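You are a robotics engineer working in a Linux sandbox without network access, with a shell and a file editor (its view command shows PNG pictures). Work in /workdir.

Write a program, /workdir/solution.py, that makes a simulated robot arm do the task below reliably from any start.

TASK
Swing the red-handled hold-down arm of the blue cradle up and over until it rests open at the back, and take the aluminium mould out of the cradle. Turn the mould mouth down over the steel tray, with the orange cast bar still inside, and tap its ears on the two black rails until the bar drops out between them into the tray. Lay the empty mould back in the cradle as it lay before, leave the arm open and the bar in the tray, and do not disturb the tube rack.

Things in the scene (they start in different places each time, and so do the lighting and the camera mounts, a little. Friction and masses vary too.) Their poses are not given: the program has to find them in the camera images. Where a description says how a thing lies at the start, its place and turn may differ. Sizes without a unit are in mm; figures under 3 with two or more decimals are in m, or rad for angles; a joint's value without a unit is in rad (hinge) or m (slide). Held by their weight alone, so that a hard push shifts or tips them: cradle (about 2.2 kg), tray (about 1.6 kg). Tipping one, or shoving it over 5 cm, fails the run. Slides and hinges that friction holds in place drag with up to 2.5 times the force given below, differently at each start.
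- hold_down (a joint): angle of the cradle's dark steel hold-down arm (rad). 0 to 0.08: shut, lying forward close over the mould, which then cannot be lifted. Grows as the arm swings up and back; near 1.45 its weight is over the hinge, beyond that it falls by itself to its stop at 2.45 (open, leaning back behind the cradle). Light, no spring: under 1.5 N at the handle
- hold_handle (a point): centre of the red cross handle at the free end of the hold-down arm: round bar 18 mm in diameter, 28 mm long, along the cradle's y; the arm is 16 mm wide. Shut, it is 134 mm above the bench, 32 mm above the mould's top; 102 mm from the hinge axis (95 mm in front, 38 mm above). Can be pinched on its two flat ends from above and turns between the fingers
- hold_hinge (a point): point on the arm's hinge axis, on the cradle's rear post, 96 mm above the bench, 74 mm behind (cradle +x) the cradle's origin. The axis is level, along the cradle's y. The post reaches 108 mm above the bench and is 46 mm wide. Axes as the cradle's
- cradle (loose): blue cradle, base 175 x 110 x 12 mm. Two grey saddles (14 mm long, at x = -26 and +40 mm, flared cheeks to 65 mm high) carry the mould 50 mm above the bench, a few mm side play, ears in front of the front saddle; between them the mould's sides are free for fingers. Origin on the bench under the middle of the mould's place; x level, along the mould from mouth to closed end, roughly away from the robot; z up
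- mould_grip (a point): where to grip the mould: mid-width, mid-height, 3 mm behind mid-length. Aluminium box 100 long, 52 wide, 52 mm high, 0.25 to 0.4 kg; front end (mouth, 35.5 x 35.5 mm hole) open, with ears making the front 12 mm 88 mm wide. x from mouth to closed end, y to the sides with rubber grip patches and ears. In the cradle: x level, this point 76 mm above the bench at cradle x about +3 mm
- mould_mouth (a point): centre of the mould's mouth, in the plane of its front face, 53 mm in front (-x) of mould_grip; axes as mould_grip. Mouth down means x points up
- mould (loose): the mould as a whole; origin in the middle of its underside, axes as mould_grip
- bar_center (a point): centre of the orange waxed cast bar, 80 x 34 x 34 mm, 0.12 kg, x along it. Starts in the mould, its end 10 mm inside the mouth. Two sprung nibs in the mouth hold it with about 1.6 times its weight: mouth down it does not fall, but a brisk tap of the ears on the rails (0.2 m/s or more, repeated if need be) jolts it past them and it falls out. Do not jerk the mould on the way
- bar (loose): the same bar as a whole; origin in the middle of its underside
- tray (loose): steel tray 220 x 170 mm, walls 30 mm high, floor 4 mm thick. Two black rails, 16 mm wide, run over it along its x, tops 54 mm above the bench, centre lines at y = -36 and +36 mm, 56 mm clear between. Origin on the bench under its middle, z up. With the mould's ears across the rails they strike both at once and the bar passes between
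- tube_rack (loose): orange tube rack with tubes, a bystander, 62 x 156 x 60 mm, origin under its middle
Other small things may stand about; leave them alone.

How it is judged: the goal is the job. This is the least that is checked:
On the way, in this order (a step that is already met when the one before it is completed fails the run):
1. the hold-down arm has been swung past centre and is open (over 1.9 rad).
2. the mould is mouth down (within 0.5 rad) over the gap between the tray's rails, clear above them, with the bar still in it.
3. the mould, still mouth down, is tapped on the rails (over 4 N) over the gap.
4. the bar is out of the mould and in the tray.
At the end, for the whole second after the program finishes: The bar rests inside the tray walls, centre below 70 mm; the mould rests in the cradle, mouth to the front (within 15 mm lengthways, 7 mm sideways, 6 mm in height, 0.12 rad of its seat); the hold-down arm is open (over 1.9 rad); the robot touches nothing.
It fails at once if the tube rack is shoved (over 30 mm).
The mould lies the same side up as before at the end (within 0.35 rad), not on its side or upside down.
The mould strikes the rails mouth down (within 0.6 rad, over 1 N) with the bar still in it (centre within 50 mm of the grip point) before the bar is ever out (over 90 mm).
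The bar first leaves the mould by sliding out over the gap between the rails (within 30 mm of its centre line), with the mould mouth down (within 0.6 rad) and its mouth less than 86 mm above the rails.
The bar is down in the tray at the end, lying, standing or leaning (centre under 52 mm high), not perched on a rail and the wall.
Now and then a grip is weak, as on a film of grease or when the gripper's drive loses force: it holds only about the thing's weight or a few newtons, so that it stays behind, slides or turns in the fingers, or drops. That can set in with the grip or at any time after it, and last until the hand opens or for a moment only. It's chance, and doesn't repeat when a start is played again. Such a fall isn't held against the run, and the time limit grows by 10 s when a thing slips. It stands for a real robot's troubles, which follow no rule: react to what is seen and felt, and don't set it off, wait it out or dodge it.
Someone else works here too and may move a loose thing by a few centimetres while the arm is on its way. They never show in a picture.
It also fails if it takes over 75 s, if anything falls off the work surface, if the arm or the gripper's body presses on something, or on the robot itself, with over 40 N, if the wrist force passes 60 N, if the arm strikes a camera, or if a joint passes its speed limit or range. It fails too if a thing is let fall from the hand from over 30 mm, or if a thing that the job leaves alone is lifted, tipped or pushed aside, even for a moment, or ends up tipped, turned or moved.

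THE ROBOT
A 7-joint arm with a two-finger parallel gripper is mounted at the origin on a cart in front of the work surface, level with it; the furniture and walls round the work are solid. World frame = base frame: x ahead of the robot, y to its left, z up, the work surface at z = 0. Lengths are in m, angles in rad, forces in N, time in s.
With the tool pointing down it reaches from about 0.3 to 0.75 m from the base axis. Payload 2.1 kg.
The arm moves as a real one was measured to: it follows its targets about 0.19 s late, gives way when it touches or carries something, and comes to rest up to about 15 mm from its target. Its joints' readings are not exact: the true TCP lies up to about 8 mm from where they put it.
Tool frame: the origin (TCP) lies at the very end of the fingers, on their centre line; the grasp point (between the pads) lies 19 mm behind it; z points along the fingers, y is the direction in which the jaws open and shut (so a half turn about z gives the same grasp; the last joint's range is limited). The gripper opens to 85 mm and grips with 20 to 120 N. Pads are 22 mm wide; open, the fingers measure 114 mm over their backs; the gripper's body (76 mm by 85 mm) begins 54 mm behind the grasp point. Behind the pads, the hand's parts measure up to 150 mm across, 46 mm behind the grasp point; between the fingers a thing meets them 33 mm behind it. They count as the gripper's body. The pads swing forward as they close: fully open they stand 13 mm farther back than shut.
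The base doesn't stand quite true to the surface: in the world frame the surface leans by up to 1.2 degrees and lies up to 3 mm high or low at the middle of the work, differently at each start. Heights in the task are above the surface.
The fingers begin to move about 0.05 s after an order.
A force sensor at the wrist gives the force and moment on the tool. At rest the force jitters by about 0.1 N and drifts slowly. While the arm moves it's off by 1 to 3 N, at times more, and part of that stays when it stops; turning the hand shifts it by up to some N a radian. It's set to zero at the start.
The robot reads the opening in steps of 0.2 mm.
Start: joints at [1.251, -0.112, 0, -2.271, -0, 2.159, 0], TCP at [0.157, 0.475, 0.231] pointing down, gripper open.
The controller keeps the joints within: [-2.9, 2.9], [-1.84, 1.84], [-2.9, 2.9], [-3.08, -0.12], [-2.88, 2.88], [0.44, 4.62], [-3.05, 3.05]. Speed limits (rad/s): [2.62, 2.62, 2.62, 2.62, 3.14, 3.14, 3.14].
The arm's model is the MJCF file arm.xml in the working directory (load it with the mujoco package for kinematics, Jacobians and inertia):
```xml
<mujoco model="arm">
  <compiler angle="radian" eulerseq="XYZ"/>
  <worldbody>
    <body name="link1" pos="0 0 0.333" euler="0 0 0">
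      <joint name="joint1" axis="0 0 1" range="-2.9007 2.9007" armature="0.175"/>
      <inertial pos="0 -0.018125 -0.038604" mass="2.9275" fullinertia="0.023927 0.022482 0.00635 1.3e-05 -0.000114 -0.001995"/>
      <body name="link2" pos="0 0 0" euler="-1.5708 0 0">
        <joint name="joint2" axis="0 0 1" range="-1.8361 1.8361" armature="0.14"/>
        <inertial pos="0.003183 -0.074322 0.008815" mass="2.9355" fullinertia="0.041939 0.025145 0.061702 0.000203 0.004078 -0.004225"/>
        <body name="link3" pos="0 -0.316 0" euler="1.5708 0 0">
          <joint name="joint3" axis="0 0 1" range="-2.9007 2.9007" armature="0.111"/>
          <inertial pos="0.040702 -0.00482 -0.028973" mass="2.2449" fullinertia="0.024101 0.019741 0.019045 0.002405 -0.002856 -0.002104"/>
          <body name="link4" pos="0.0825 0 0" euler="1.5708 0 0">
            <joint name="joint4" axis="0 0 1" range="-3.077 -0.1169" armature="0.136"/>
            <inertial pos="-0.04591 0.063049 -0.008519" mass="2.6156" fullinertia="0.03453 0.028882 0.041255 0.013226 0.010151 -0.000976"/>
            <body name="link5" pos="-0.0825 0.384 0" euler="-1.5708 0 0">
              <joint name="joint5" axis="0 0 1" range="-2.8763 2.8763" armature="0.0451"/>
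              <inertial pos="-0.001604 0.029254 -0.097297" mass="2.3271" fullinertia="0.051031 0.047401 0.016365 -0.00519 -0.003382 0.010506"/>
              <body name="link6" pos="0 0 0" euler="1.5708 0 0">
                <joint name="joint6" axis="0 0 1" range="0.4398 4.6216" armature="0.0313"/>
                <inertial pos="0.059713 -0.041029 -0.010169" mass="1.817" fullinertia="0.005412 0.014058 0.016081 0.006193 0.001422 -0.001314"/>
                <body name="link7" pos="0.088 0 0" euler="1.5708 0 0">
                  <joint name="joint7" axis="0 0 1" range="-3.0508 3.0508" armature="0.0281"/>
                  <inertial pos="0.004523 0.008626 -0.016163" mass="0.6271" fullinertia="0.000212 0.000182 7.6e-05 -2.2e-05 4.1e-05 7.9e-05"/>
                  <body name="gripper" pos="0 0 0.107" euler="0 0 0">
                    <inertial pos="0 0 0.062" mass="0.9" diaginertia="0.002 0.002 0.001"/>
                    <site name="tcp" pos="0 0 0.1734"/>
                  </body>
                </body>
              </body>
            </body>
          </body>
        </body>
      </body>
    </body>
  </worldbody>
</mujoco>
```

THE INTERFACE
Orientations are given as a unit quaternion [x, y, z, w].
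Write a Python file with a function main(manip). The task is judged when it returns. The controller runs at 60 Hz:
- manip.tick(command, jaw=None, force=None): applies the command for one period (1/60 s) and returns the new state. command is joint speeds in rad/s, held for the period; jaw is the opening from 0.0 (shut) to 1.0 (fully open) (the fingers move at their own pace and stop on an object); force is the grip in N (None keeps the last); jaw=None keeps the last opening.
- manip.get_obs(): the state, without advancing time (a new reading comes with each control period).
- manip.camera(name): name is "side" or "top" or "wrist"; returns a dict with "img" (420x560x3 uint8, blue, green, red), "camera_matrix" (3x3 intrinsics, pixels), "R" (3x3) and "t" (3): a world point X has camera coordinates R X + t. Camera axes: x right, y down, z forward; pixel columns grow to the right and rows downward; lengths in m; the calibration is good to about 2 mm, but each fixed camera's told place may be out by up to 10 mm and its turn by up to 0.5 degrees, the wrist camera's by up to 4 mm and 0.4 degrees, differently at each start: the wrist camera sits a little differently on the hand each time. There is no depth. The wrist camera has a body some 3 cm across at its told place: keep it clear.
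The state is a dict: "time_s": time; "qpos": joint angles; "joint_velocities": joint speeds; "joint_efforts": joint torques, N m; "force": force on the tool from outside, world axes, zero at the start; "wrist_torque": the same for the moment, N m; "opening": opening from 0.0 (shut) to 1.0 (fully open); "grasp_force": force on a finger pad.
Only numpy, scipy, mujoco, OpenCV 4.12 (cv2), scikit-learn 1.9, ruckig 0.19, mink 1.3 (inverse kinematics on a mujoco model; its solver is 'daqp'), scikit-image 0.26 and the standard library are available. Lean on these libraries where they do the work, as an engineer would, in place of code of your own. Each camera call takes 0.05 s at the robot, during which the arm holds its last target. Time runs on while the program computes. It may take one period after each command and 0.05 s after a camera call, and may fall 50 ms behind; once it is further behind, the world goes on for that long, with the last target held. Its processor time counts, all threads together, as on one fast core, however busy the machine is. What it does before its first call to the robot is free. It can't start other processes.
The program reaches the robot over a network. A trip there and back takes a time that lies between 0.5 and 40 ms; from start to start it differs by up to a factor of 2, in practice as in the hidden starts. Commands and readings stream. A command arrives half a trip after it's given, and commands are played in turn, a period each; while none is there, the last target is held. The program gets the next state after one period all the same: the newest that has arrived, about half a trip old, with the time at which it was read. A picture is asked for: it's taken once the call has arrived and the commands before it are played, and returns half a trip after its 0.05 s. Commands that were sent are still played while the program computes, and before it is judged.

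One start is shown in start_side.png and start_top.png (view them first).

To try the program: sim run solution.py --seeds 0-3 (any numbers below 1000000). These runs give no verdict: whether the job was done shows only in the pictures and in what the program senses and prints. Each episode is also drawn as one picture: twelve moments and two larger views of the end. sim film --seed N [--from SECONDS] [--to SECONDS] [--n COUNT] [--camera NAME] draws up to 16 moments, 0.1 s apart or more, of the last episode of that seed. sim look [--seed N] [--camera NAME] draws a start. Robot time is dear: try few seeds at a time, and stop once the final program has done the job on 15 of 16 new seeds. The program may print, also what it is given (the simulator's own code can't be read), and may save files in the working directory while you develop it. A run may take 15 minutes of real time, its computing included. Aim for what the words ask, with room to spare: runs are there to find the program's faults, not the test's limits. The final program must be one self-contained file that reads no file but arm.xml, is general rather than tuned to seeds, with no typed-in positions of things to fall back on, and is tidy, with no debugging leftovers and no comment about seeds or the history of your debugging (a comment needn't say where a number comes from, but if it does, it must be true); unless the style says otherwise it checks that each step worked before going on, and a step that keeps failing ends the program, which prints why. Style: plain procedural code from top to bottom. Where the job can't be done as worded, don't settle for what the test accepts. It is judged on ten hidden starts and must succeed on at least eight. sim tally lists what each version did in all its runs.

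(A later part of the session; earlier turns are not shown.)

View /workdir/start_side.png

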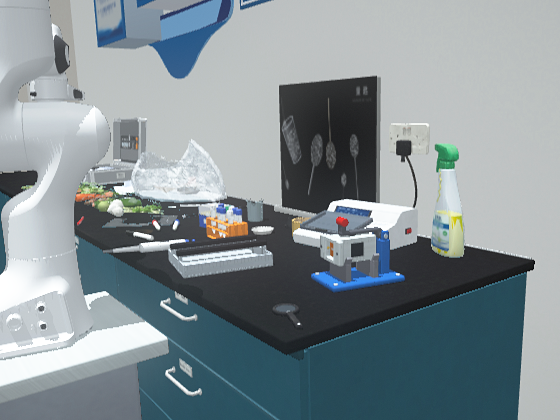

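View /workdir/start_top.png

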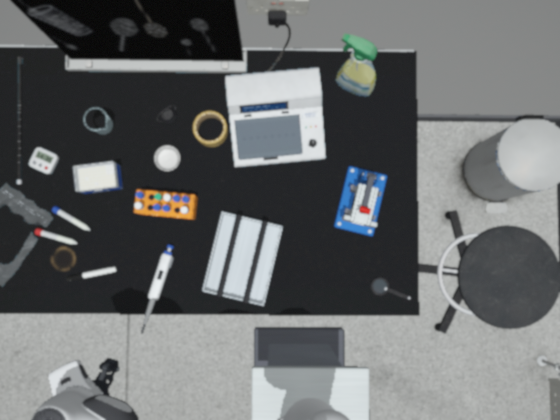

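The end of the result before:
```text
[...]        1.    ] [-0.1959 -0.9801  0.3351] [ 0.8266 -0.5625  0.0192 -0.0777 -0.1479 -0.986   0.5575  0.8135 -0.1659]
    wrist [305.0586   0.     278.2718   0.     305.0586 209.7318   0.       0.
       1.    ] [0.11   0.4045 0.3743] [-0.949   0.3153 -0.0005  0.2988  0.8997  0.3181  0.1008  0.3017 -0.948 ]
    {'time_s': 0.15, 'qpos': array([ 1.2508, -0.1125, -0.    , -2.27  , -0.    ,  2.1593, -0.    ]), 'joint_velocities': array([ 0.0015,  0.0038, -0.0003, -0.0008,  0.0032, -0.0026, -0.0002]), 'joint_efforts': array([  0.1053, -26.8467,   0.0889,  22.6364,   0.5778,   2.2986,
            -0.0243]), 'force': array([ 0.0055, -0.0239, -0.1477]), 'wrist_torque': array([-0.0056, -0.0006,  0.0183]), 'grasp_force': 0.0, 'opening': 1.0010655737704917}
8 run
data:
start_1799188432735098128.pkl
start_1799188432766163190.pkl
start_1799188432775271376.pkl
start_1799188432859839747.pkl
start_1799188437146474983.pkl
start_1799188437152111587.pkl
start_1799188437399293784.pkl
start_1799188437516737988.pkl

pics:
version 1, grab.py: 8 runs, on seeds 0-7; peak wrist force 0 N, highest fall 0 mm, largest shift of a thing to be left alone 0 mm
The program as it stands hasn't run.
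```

```bash
cd /workdir; cat > m.py <<'E'
import pickle,glob,cv2,numpy as np
ds=[pickle.load(open(f,'rb')) for f in sorted(glob.glob('data/start*'))]
for n in('top','side'):
    ims=[d[n]['img'] for d in ds]+[ds[0]['wrist']['img']]
    cv2.imwrite(f'pics/m_{n}.png',np.vstack([np.hstack(ims[i:i+3]) for i in(0,3,6)]))
E
python3 m.py
```

View /workdir/pics/m_top.png

View /workdir/pics/m_side.png

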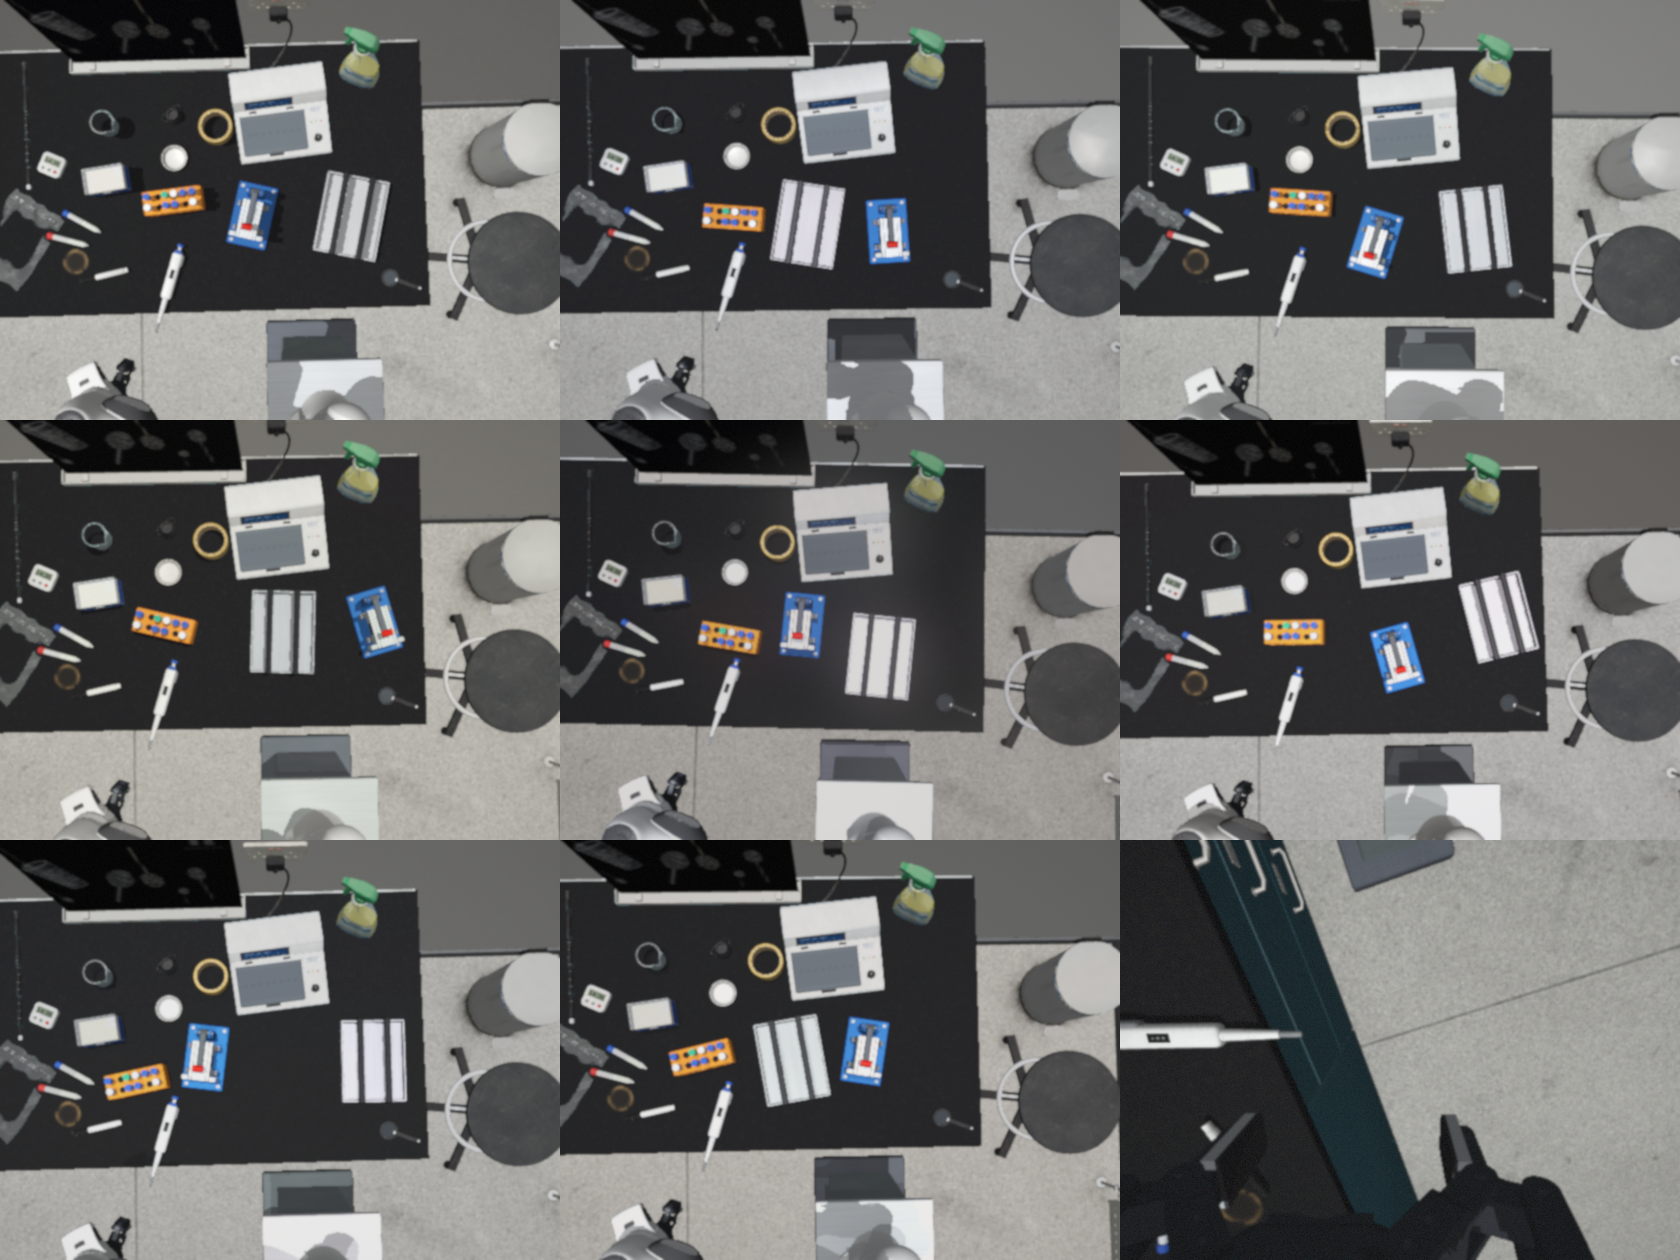

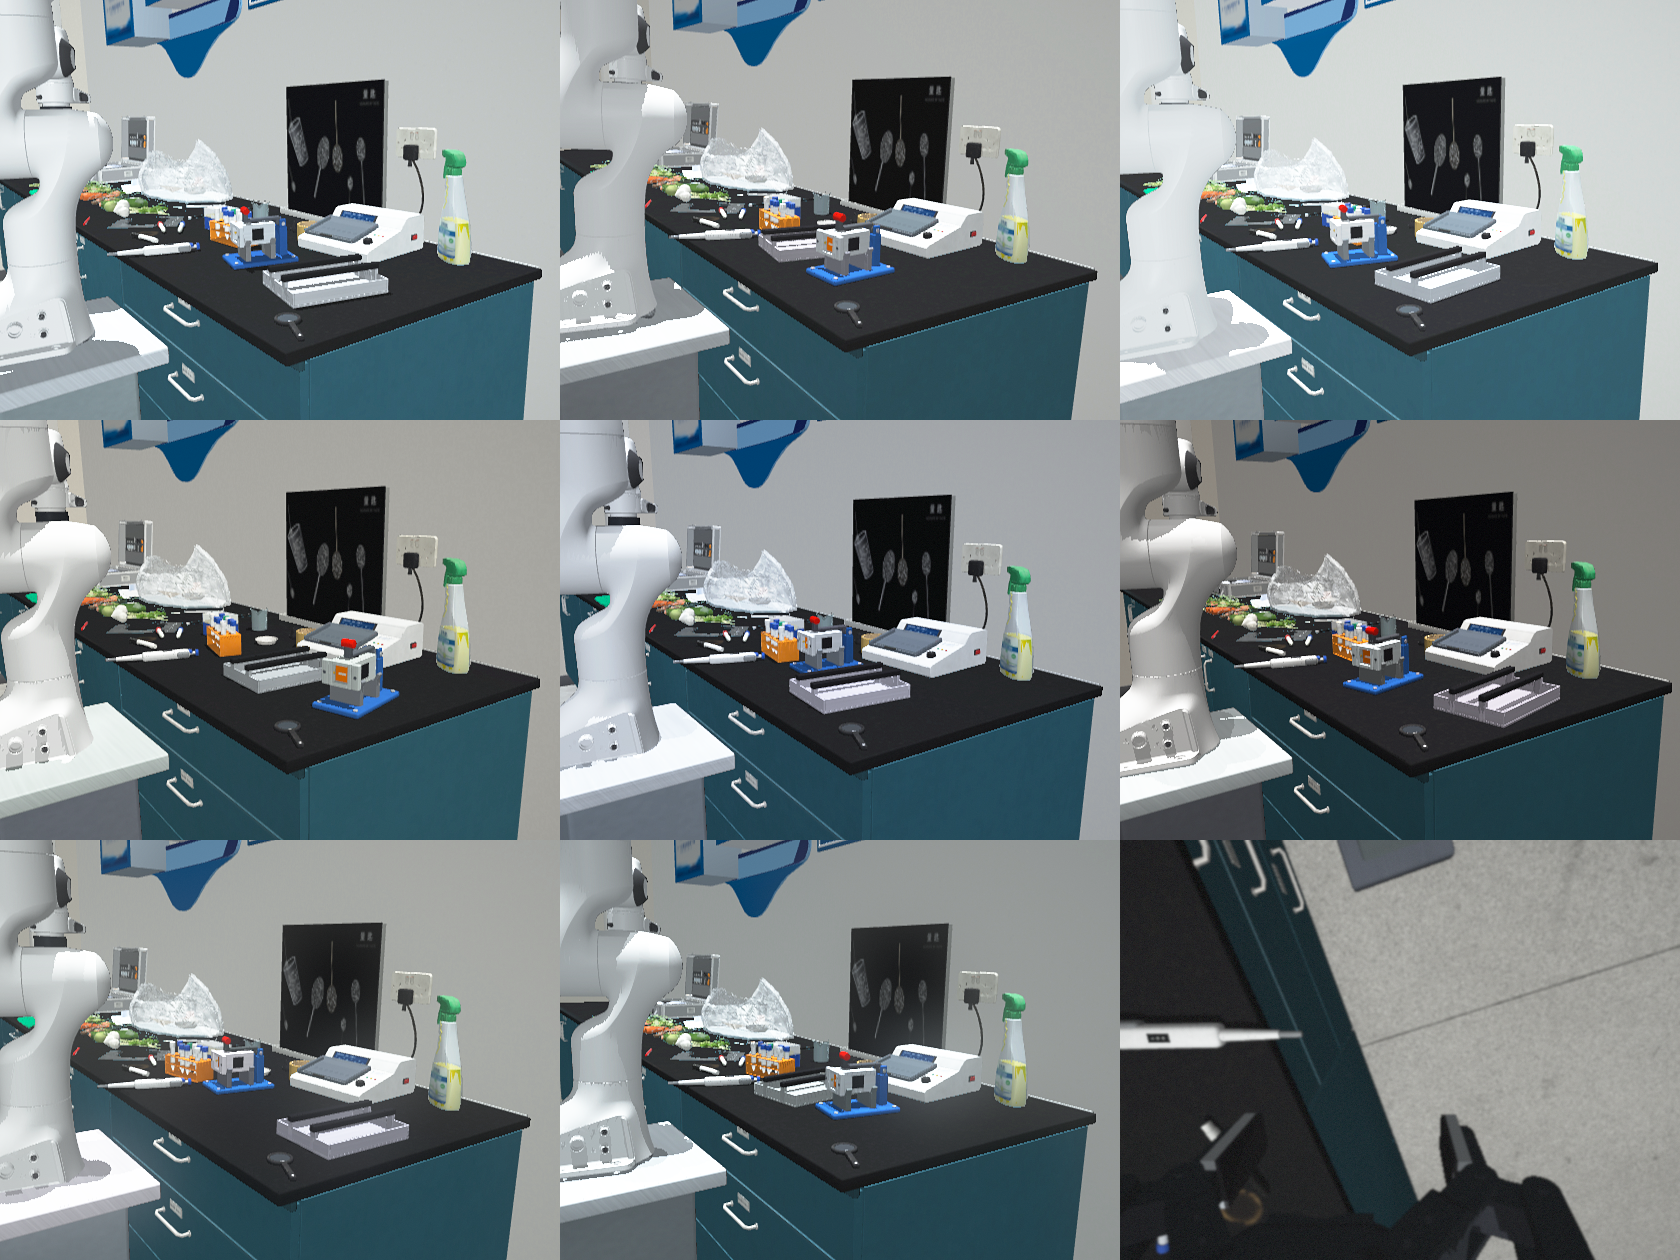

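```bash
cd /workdir; cat > base.py <<'E'
import cv2, mink, mujoco, numpy as np, pickle, time
from scipy.spatial.transform import Rotation, Slerp
cv2.setNumThreads(1)
DT=1/60
MODEL=mujoco.MjModel.from_xml_path('arm.xml')
CONF=mink.Configuration(MODEL)
def pose(p=(0,0,0),yaw=0,pitch=0,roll=0):
    T=np.eye(4);T[:3,:3]=Rotation.from_euler('ZYX',[yaw,pitch,roll]).as_matrix();T[:3,3]=p;return T
def fk(q):
    CONF.update(q);return CONF.get_transform_frame_to_world('tcp','site').as_matrix()
def plan_view(shot,z,x0=0.25,x1=0.8,y0=-0.55,y1=0.5,res=0.003):
    K,R,t=shot['camera_matrix'],shot['R'],shot['t']
    H=K@np.column_stack([R[:,0]*res,R[:,1]*res,R@[x0,y0,z]+t])
    return cv2.warpPerspective(shot['img'],H,(int((x1-x0)/res),int((y1-y0)/res)),flags=cv2.INTER_LINEAR|cv2.WARP_INVERSE_MAP).astype(np.float32)
def match(feat,rects,res=0.003,x0=.25,y0=-.55):
    n=50;g=np.arange(-n,n+1)*res*1000;X,Y=np.meshgrid(g,g);best=(-1e9,)
    feat=cv2.copyMakeBorder(feat,n,n,n,n,cv2.BORDER_CONSTANT,value=0)
    for yaw in np.arange(-.7,.71,.05):
        u=X*np.cos(yaw)+Y*np.sin(yaw);v=-X*np.sin(yaw)+Y*np.cos(yaw);k=np.zeros(X.shape,np.float32)
        for a,b,c,d,w in rects:k[(u>a)&(u<b)&(v>c)&(v<d)]=w
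        s=cv2.matchTemplate(feat,k/k[k>0].sum(),cv2.TM_CCORR);_,m,_,l=cv2.minMaxLoc(s)
        if m>best[0]:best=(m,x0+l[0]*res,y0+l[1]*res,yaw)
    return best
def coarse(shot):
    v=plan_view(shot,.012);b,g,r=cv2.split(v)
    blue=((b>1.6*r)&(b>r+40)&(b>1.1*g)).astype(np.float32)
    c=match(blue,[(-100,100,-68,68,-1),(-87.5,87.5,-55,55,1),(-65,87.5,-30,30,0)])
    v=plan_view(shot,.04);br=(v.min(2)>100).astype(np.float32)
    t=match(br,[(-122,122,-97,97,-1),(-110,110,-85,85,1),(-105,105,28,44,-2),(-105,105,-44,-28,-2)])
    return c,t
TASK=mink.FrameTask('tcp','site',1.,.5,lm_damping=1e-3)
POST=mink.PostureTask(MODEL,cost=np.array([0,0,1,0,.3,0,0])*1e-2,gain=.05);POST.set_target(np.zeros(7))
LIM=[mink.ConfigurationLimit(MODEL,min_distance_from_limits=.05)]
def ik(T,q,n=3):
    CONF.update(q);TASK.set_target(mink.SE3.from_matrix(T))
    for _ in range(n):CONF.integrate_inplace(mink.solve_ik(CONF,[TASK,POST],1.,'daqp',damping=1e-5,limits=LIM),1.)
    return CONF.q
E
cat > t.py <<'E'
from base import *
import glob
np.set_printoptions(precision=4,suppress=True)
for f in sorted(glob.glob('data/start*')):
    d=pickle.load(open(f,'rb'));t=time.time();print(np.array(coarse(d['top'])).ravel(),time.time()-t)
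T=fk(d['obs']['qpos']);w=d['wrist'];C=np.eye(4);C[:3,:3]=w['R'];C[:3,3]=w['t'];print(T,np.linalg.inv(C@T))
t=time.time();q=ik(pose((.5,0,.2),0,0,np.pi),d['obs']['qpos'],100);print(q,time.time()-t)
E
python3 t.py
```

```text
[ 0.6248  0.562   0.191  -0.25    0.8254  0.55   -0.085  -0.2   ] 0.07807397842407227
[ 0.6134  0.505  -0.025   0.      0.7628  0.526   0.194  -0.15  ] 0.07299208641052246
[ 0.5907  0.499   0.194  -0.3     0.8101  0.538  -0.079   0.1   ] 0.07408738136291504
[ 0.5597  0.565  -0.145   0.25    0.8775  0.544   0.107  -0.05  ] 0.06959795951843262
[ 0.618   0.577   0.203  -0.05    0.7454  0.496  -0.013  -0.1   ] 0.06848335266113281
[ 0.6631  0.499   0.116   0.25    0.8151  0.604  -0.163   0.2   ] 0.06921982765197754
[ 0.5933  0.574   0.305  -0.15    0.8607  0.55   -0.148   0.    ] 0.06890320777893066
[ 0.6234  0.559   0.017  -0.15    0.7851  0.538   0.215   0.15  ] 0.06903600692749023
[[ 0.3145  0.9492  0.0006  0.1574]
 [ 0.9492 -0.3145  0.0017  0.4751]
 [ 0.0018 -0.     -1.      0.2321]
 [ 0.      0.      0.      1.    ]] [[ 0.0009  0.9486  0.3164 -0.0816]
 [-1.      0.0006  0.0008 -0.0228]
 [ 0.0005 -0.3164  0.9486 -0.1423]
 [ 0.      0.      0.      1.    ]]
[ 0.0088 -0.0715 -0.0087 -2.3119 -0.0008  2.2405  0.0006] 0.006995677947998047
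```

```bash
cd /workdir; cat base.py > ex1.py; cat >> ex1.py <<'E'
def main(manip):
    o=manip.get_obs();S={'q':o['qpos'].copy()};log=[];shots=[]
    top=manip.camera('top');c,t=coarse(top)
    def step(q,**k):
        o=manip.tick((q-S['q'])/DT,**k);S['q']=q.copy();log.append((q.copy(),o));return o
    def move(T,d):
        A=fk(S['q']);sl=Slerp([0,1],Rotation.from_matrix([A[:3,:3],T[:3,:3]]));n=int(d/DT)
        for i in range(1,n+1):
            s=i/n;s=min(1,s**3*(10-15*s+6*s*s));B=np.eye(4);B[:3,:3]=sl(s).as_matrix();B[:3,3]=A[:3,3]*(1-s)+T[:3,3]*s
            step(ik(B,S['q']))
    def wait(d,**k):
        for _ in range(int(d/DT)):step(S['q'],**k)
    def snap(n='wrist'):
        shots.append((n,manip.camera(n),manip.get_obs()))
    C=pose((c[1],c[2],0),c[3]);Y=pose((t[1],t[2],0),t[3])
    for F,p,pit,d in((Y,(0,0,.22),0,2),(Y,(0,0,.15),-.55,1.3),(C,(0,0,.22),0,1.6),(C,(-.03,0,.17),0,.8),(C,(-.04,0,.18),-.5,1),(C,(0.02,0,.18),.35,1.5)):
        move(F@pose(p,0,pit,np.pi),d);wait(.7);snap()
    wait(1,jaw=.6);snap();wait(1,jaw=0);snap();snap('side')
    pickle.dump(dict(log=log,shots=shots,top=top,c=c,t=t),open(f'data/ex1_{c[1]:.3f}_{c[2]:.3f}.pkl','wb'))
E
sim run ex1.py --seeds 0-2; ls data pics
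cat > m.py <<'E'
import pickle,glob,cv2,numpy as np
for k,f in enumerate(sorted(glob.glob('data/ex1*'))):
    d=pickle.load(open(f,'rb'))
    ims=[s[1]['img'] for s in d['shots']]
    cv2.imwrite(f'pics/m_{k}.png',np.vstack([np.hstack(ims[i:i+3]) for i in(0,3,6)]))
E
python3 m.py
```

View /workdir/pics/m_0.png

View /workdir/pics/m_2.png

```text
seed 0: ran (16.21 s)
  peaks (forces smoothed over 0.04 s; joint_speed as a share of its limit): {'wrist_N': 1.66, 'joint_speed': 0.73}
seed 1: ran (16.21 s)
  peaks (forces smoothed over 0.04 s; joint_speed as a share of its limit): {'wrist_N': 1.33, 'joint_speed': 0.71}
seed 2: ran (16.21 s)
  peaks (forces smoothed over 0.04 s; joint_speed as a share of its limit): {'wrist_N': 1.72, 'joint_speed': 0.59}; upsets: ['tray was moved 19 mm at 3.6 s']
seed 0 drawn, picture: /workdir/pics/film_11_0.png
seed 1 drawn, picture: /workdir/pics/film_11_1.png
seed 2 drawn, picture: /workdir/pics/film_11_2.png
3 run
data:
ex1_0.499_0.194.pkl
ex1_0.562_0.191.pkl
ex1_0.565_-0.145.pkl
start_1799188432735098128.pkl
start_1799188432766163190.pkl
start_1799188432775271376.pkl
start_1799188432859839747.pkl
start_1799188437146474983.pkl
start_1799188437152111587.pkl
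start_1799188437399293784.pkl
start_1799188437516737988.pkl

pics:
film_11_0.png
film_11_1.png
film_11_2.png
m_side.png
m_top.png
```

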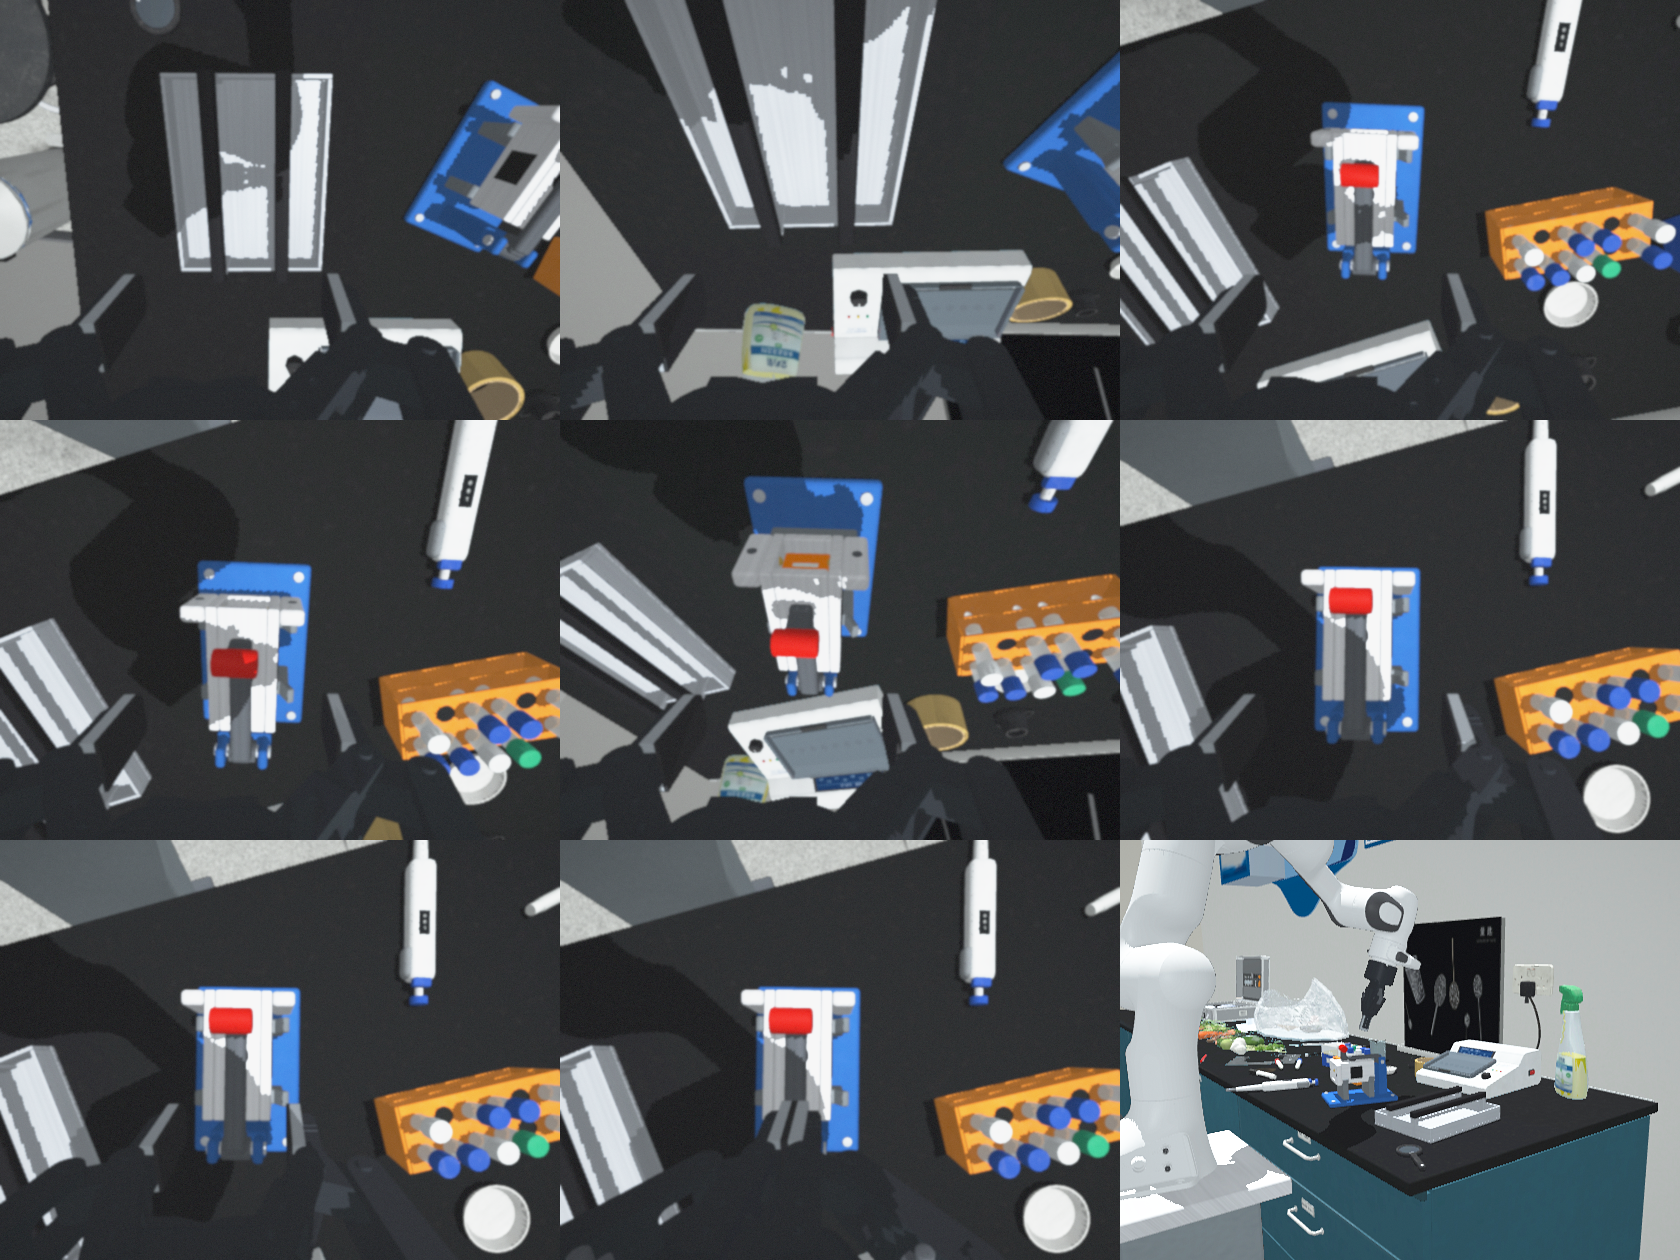

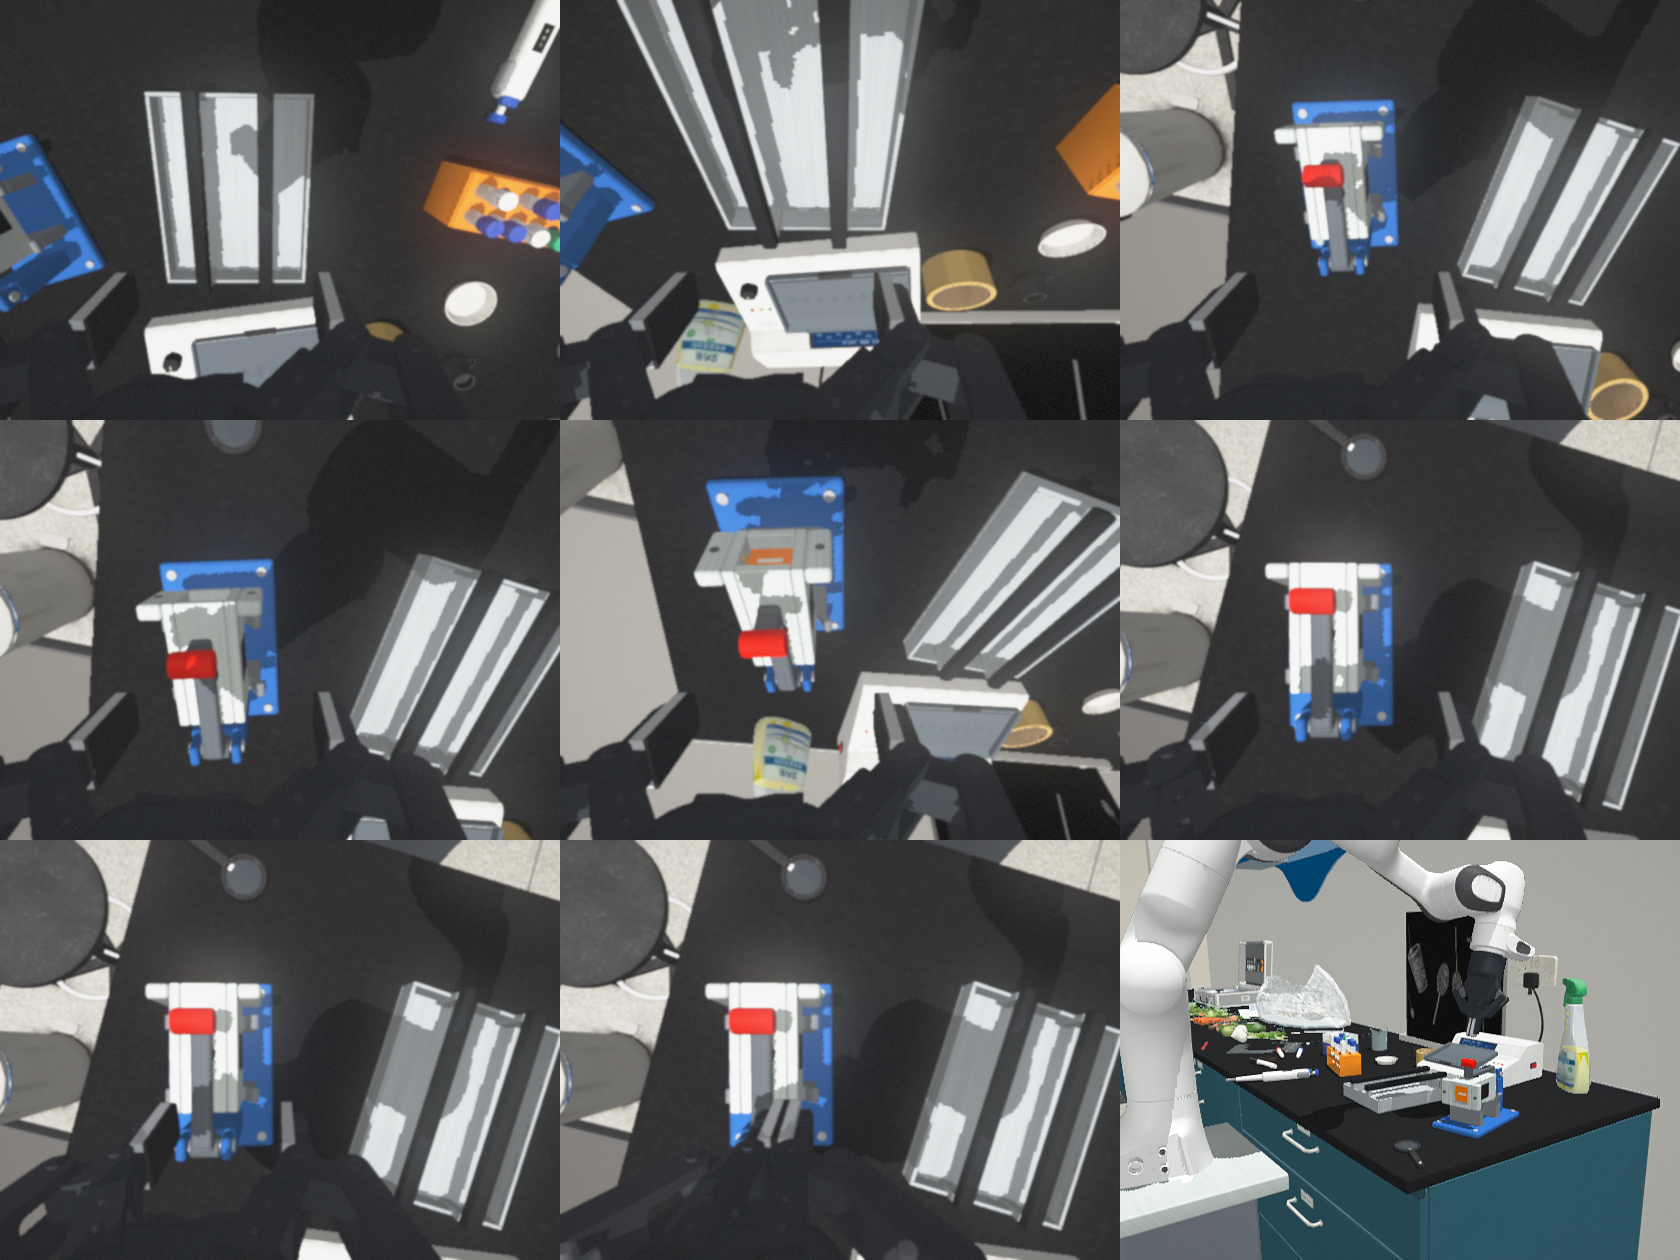

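```bash
cd /workdir; cat > m.py <<'E'
from base import *
import glob
np.set_printoptions(precision=4,suppress=True,linewidth=170)
ds=[pickle.load(open(f,'rb')) for f in sorted(glob.glob('data/ex1*'))]
def crop(d,i,x,y,s):return cv2.resize(d['shots'][i][1]['img'][y:y+s,x:x+s],(560,560),interpolation=cv2.INTER_CUBIC)
cv2.imwrite('pics/z.png',np.vstack([np.hstack([crop(ds[0],0,370,80,190),crop(ds[0],4,140,50,240),crop(ds[0],5,140,130,200)]),np.hstack([crop(ds[2],8,305,210,100),crop(ds[0],8,190,190,100),crop(ds[0],8,250,200,140)])]))
for d in ds:
    ts=np.array([o['time_s'] for q,o in d['log']]);Q=np.array([q for q,o in d['log']]);M=np.array([o['qpos'] for q,o in d['log']])
    for n,s,o in d['shots'][:7]:
        i=np.searchsorted(ts,o['time_s'])-1
        C=np.eye(4);C[:3,:3]=s['R'];C[:3,3]=s['t']
        print(round(o['time_s'],2),Q[i]-o['qpos'],(fk(Q[i])-fk(o['qpos']))[:3,3]*1000,np.linalg.inv(C@fk(o['qpos']))[:3,3]*1000,o['force'],o['wrist_torque'])
    V=np.gradient(Q,axis=0)*60;W=np.array([o['joint_velocities'] for q,o in d['log']])
    for j in range(7):
        A=np.c_[W[:,j],np.tanh(W[:,j]/.02),np.ones(len(W))];print(j,np.linalg.lstsq(A,(Q-M)[:,j],rcond=None)[0])
    print([(round(o['opening'],2),round(o['grasp_force'])) for q,o in d['log'][-120::4]])
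E
python3 m.py; python3 -c "import matplotlib"
```

View /workdir/pics/z.png

View /workdir/pics/film_11_2.png

```text
2.8 [-0.0099  0.0021  0.0094  0.01    0.003  -0.0197  0.0131] [-1.4165  0.4778  1.6274] [ -81.6466  -22.7919 -142.3419] [ 1.6425 -1.5334 -0.1788] [-0.0136 -0.0399 -0.0305]
4.85 [ 0.0119  0.0072  0.0007  0.0049  0.0322  0.0246 -0.0255] [ 2.1802 -0.4967  0.4572] [ -81.6422  -22.7884 -142.3431] [ 1.5364 -1.6656  1.0358] [-0.0669  0.6061 -0.0488]
7.2 [ 0.0193  0.0057 -0.0156  0.0152  0.0151 -0.0271  0.0385] [-3.2762  3.7347  1.3346] [ -81.6429  -22.7874 -142.3398] [ 1.5856 -2.1089 -0.0456] [-0.0182 -0.0673 -0.0362]
8.75 [ 0.0186 -0.01   -0.0147 -0.0183  0.0144  0.0255  0.0373] [-1.5742  3.8412 -0.4999] [ -81.6456  -22.7892 -142.3399] [ 1.6966 -2.3233  0.0183] [-0.0265 -0.1051 -0.0324]
10.5 [ 0.0056 -0.0231 -0.0075 -0.0249 -0.025   0.0234  0.0541] [-4.2807  1.0988  2.6142] [ -81.6441  -22.7857 -142.3379] [ 1.6398 -2.2212  1.1033] [ 0.1965  0.4854 -0.0464]
12.75 [-0.0077  0.0074  0.0052  0.0156  0.0167 -0.0258  0.0119] [-2.3732  2.9944  2.4118] [ -81.6472  -22.7891 -142.3398] [ 1.465  -2.2637 -0.6014] [-0.1513 -0.494  -0.0021]
13.81 [-0.0077  0.0074  0.0052  0.0155  0.0167 -0.0258  0.0119] [-2.3568  2.9962  2.4006] [ -81.6486  -22.7894 -142.3391] [ 1.4218 -2.2604 -0.662 ] [-0.1569 -0.5132 -0.0155]
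0 [0.179  0.012  0.0027]
1 [ 0.2209  0.0223 -0.0057]
2 [-0.2584  0.0217 -0.0011]
3 [ 0.204   0.0247 -0.003 ]
4 [0.1819 0.0242 0.0044]
5 [ 0.1594  0.0306 -0.0028]
6 [0.2184 0.0138 0.0229]
[(1.0, 0), (0.96, 0), (0.86, 0), (0.75, 0), (0.63, 0), (0.6, 0), (0.6, 0), (0.6, 0), (0.6, 0), (0.6, 0), (0.6, 0), (0.6, 0), (0.6, 0), (0.6, 0), (0.6, 0), (0.6, 0), (0.56, 0), (0.45, 0), (0.33, 0), (0.21, 0), (0.09, 0), (0.0, 0), (0.0, 0), (0.0, 0), (0.0, 0), (0.0, 0), (0.0, 0), (0.0, 0), (0.0, 0), (0.0, 0)]
2.8 [-0.0101  0.0022  0.0094  0.0126  0.0029 -0.0281  0.0131] [-2.6914  0.6372  1.9561] [ -81.6425  -22.7854 -142.3484] [-0.7662 -0.3052 -0.1003] [ 0.027   0.0006 -0.0001]
4.85 [-0.0063  0.0038 -0.0039 -0.0033 -0.0264  0.0242  0.0256] [0.5692 0.2111 0.3888] [ -81.6513  -22.7944 -142.3456] [-0.4824 -0.2405  0.0283] [ 0.2155  0.6265 -0.0121]
7.2 [ 0.0173  0.0071 -0.0155  0.017   0.0202 -0.0274  0.007 ] [-2.9139  3.9372  1.1042] [ -81.6405  -22.7856 -142.3468] [-0.6514 -0.4245  0.0746] [ 0.065  -0.0104 -0.0017]
8.75 [ 0.0174 -0.012  -0.015  -0.0207  0.0191  0.0255  0.0084] [-1.8776  3.8305 -0.0009] [ -81.6422  -22.7852 -142.3439] [-0.61   -0.311   0.0148] [ 0.0748 -0.0497 -0.0116]
10.51 [ 0.0077 -0.0222 -0.0115 -0.0262 -0.0215  0.0246  0.0256] [-4.6761  0.4665  2.789 ] [ -81.6525  -22.7891 -142.3426] [-0.6511 -0.2441 -0.1752] [0.2325 0.5543 0.013 ]
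12.76 [-0.0058  0.0114  0.0037  0.0207  0.0203 -0.0265 -0.0153] [-2.0692  4.1228  1.8262] [ -81.6441  -22.7938 -142.3494] [-0.6127 -0.488   0.0367] [-0.0405 -0.4442 -0.0087]
13.81 [-0.0058  0.0114  0.0037  0.0207  0.0203 -0.0264 -0.0153] [-2.0507  4.1275  1.8125] [ -81.6479  -22.7933 -142.3369] [-0.6646 -0.4022  0.0678] [-0.043  -0.4617 -0.0092]
0 [0.1789 0.0125 0.0024]
1 [ 0.2228  0.0235 -0.0048]
2 [-0.4199  0.0271 -0.0018]
3 [ 0.2094  0.0241 -0.002 ]
4 [0.1685 0.0284 0.0055]
5 [ 0.1605  0.032  -0.0049]
6 [0.1832 0.0173 0.0012]
[(1.0, 0), (0.96, 0), (0.86, 0), (0.75, 0), (0.63, 0), (0.6, 0), (0.6, 0), (0.6, 0), (0.6, 0), (0.6, 0), (0.6, 0), (0.6, 0), (0.6, 0), (0.6, 0), (0.6, 0), (0.6, 0), (0.56, 0), (0.45, 0), (0.33, 0), (0.21, 0), (0.09, 0), (0.0, 0), (0.0, 0), (0.0, 0), (0.0, 0), (0.0, 0), (0.0, 0), (0.0, 0), (0.0, 0), (0.0, 0)]
2.8 [-0.0091  0.0048  0.0103  0.0116  0.     -0.0175  0.0151] [-0.6261  0.5942  1.0782] [ -81.6432  -22.7864 -142.3456] [-1.7609  0.0704 -0.094 ] [0.0256 0.0159 0.001 ]
4.85 [-0.0073  0.0052 -0.0014  0.0025 -0.026   0.0239  0.0263] [1.3128 2.1185 0.5243] [ -81.6539  -22.7883 -142.3409] [-2.0622  0.2135 -0.6474] [ 0.1346  0.6572 -0.0325]
7.2 [-0.0107  0.0066  0.0083  0.0163 -0.0145 -0.0284 -0.0094] [-2.8453 -3.4414  1.0852] [ -81.6484  -22.7791 -142.3512] [-1.4275 -0.1954 -0.0061] [ 0.01    0.0267 -0.0047]
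8.75 [-0.0103 -0.0122  0.0082 -0.0209 -0.0141  0.0245 -0.0096] [-1.6968 -2.9587 -0.1293] [ -81.6482  -22.7849 -142.345 ] [-1.2614 -0.16    0.1392] [ 0.0096  0.0001 -0.0011]
10.51 [ 0.0076 -0.0231 -0.0007 -0.0264  0.0272  0.0235 -0.0249] [-4.5889  0.9281  2.9221] [ -81.6532  -22.7869 -142.3427] [-1.5387 -0.2918 -0.5702] [-0.1391  0.6084 -0.001 ]
12.76 [ 0.0124  0.0107 -0.0113  0.0202 -0.0148 -0.0272  0.0152] [-2.0167 -3.3955  1.9191] [ -81.6441  -22.7979 -142.3476] [-1.0385  0.0351  0.3329] [ 0.1037 -0.4137 -0.0014]
13.81 [ 0.0124  0.0107 -0.0113  0.0202 -0.0148 -0.0271  0.0152] [-1.9843 -3.4001  1.9156] [ -81.6463  -22.795  -142.3472] [-0.9889 -0.063   0.2142] [ 0.1049 -0.4046  0.0037]
0 [0.1713 0.011  0.001 ]
1 [ 0.2233  0.0232 -0.0041]
2 [-0.4664  0.0221  0.0016]
3 [ 0.2116  0.0229 -0.0015]
4 [ 0.1739  0.0289 -0.0031]
5 [ 0.1604  0.0317 -0.0035]
6 [0.2022 0.0191 0.0006]
[(1.0, 0), (0.96, 0), (0.86, 0), (0.75, 0), (0.63, 0), (0.6, 0), (0.6, 0), (0.6, 0), (0.6, 0), (0.6, 0), (0.6, 0), (0.6, 0), (0.6, 0), (0.6, 0), (0.6, 0), (0.6, 0), (0.56, 0), (0.45, 0), (0.33, 0), (0.21, 0), (0.09, 0), (0.0, 0), (0.0, 0), (0.0, 0), (0.0, 0), (0.0, 0), (0.0, 0), (0.0, 0), (0.0, 0), (0.0, 0)]
Traceback (most recent call last):
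  File "<string>", line 1, in <module>
    import matplotlib
ModuleNotFoundError: No module named 'matplotlib'
```

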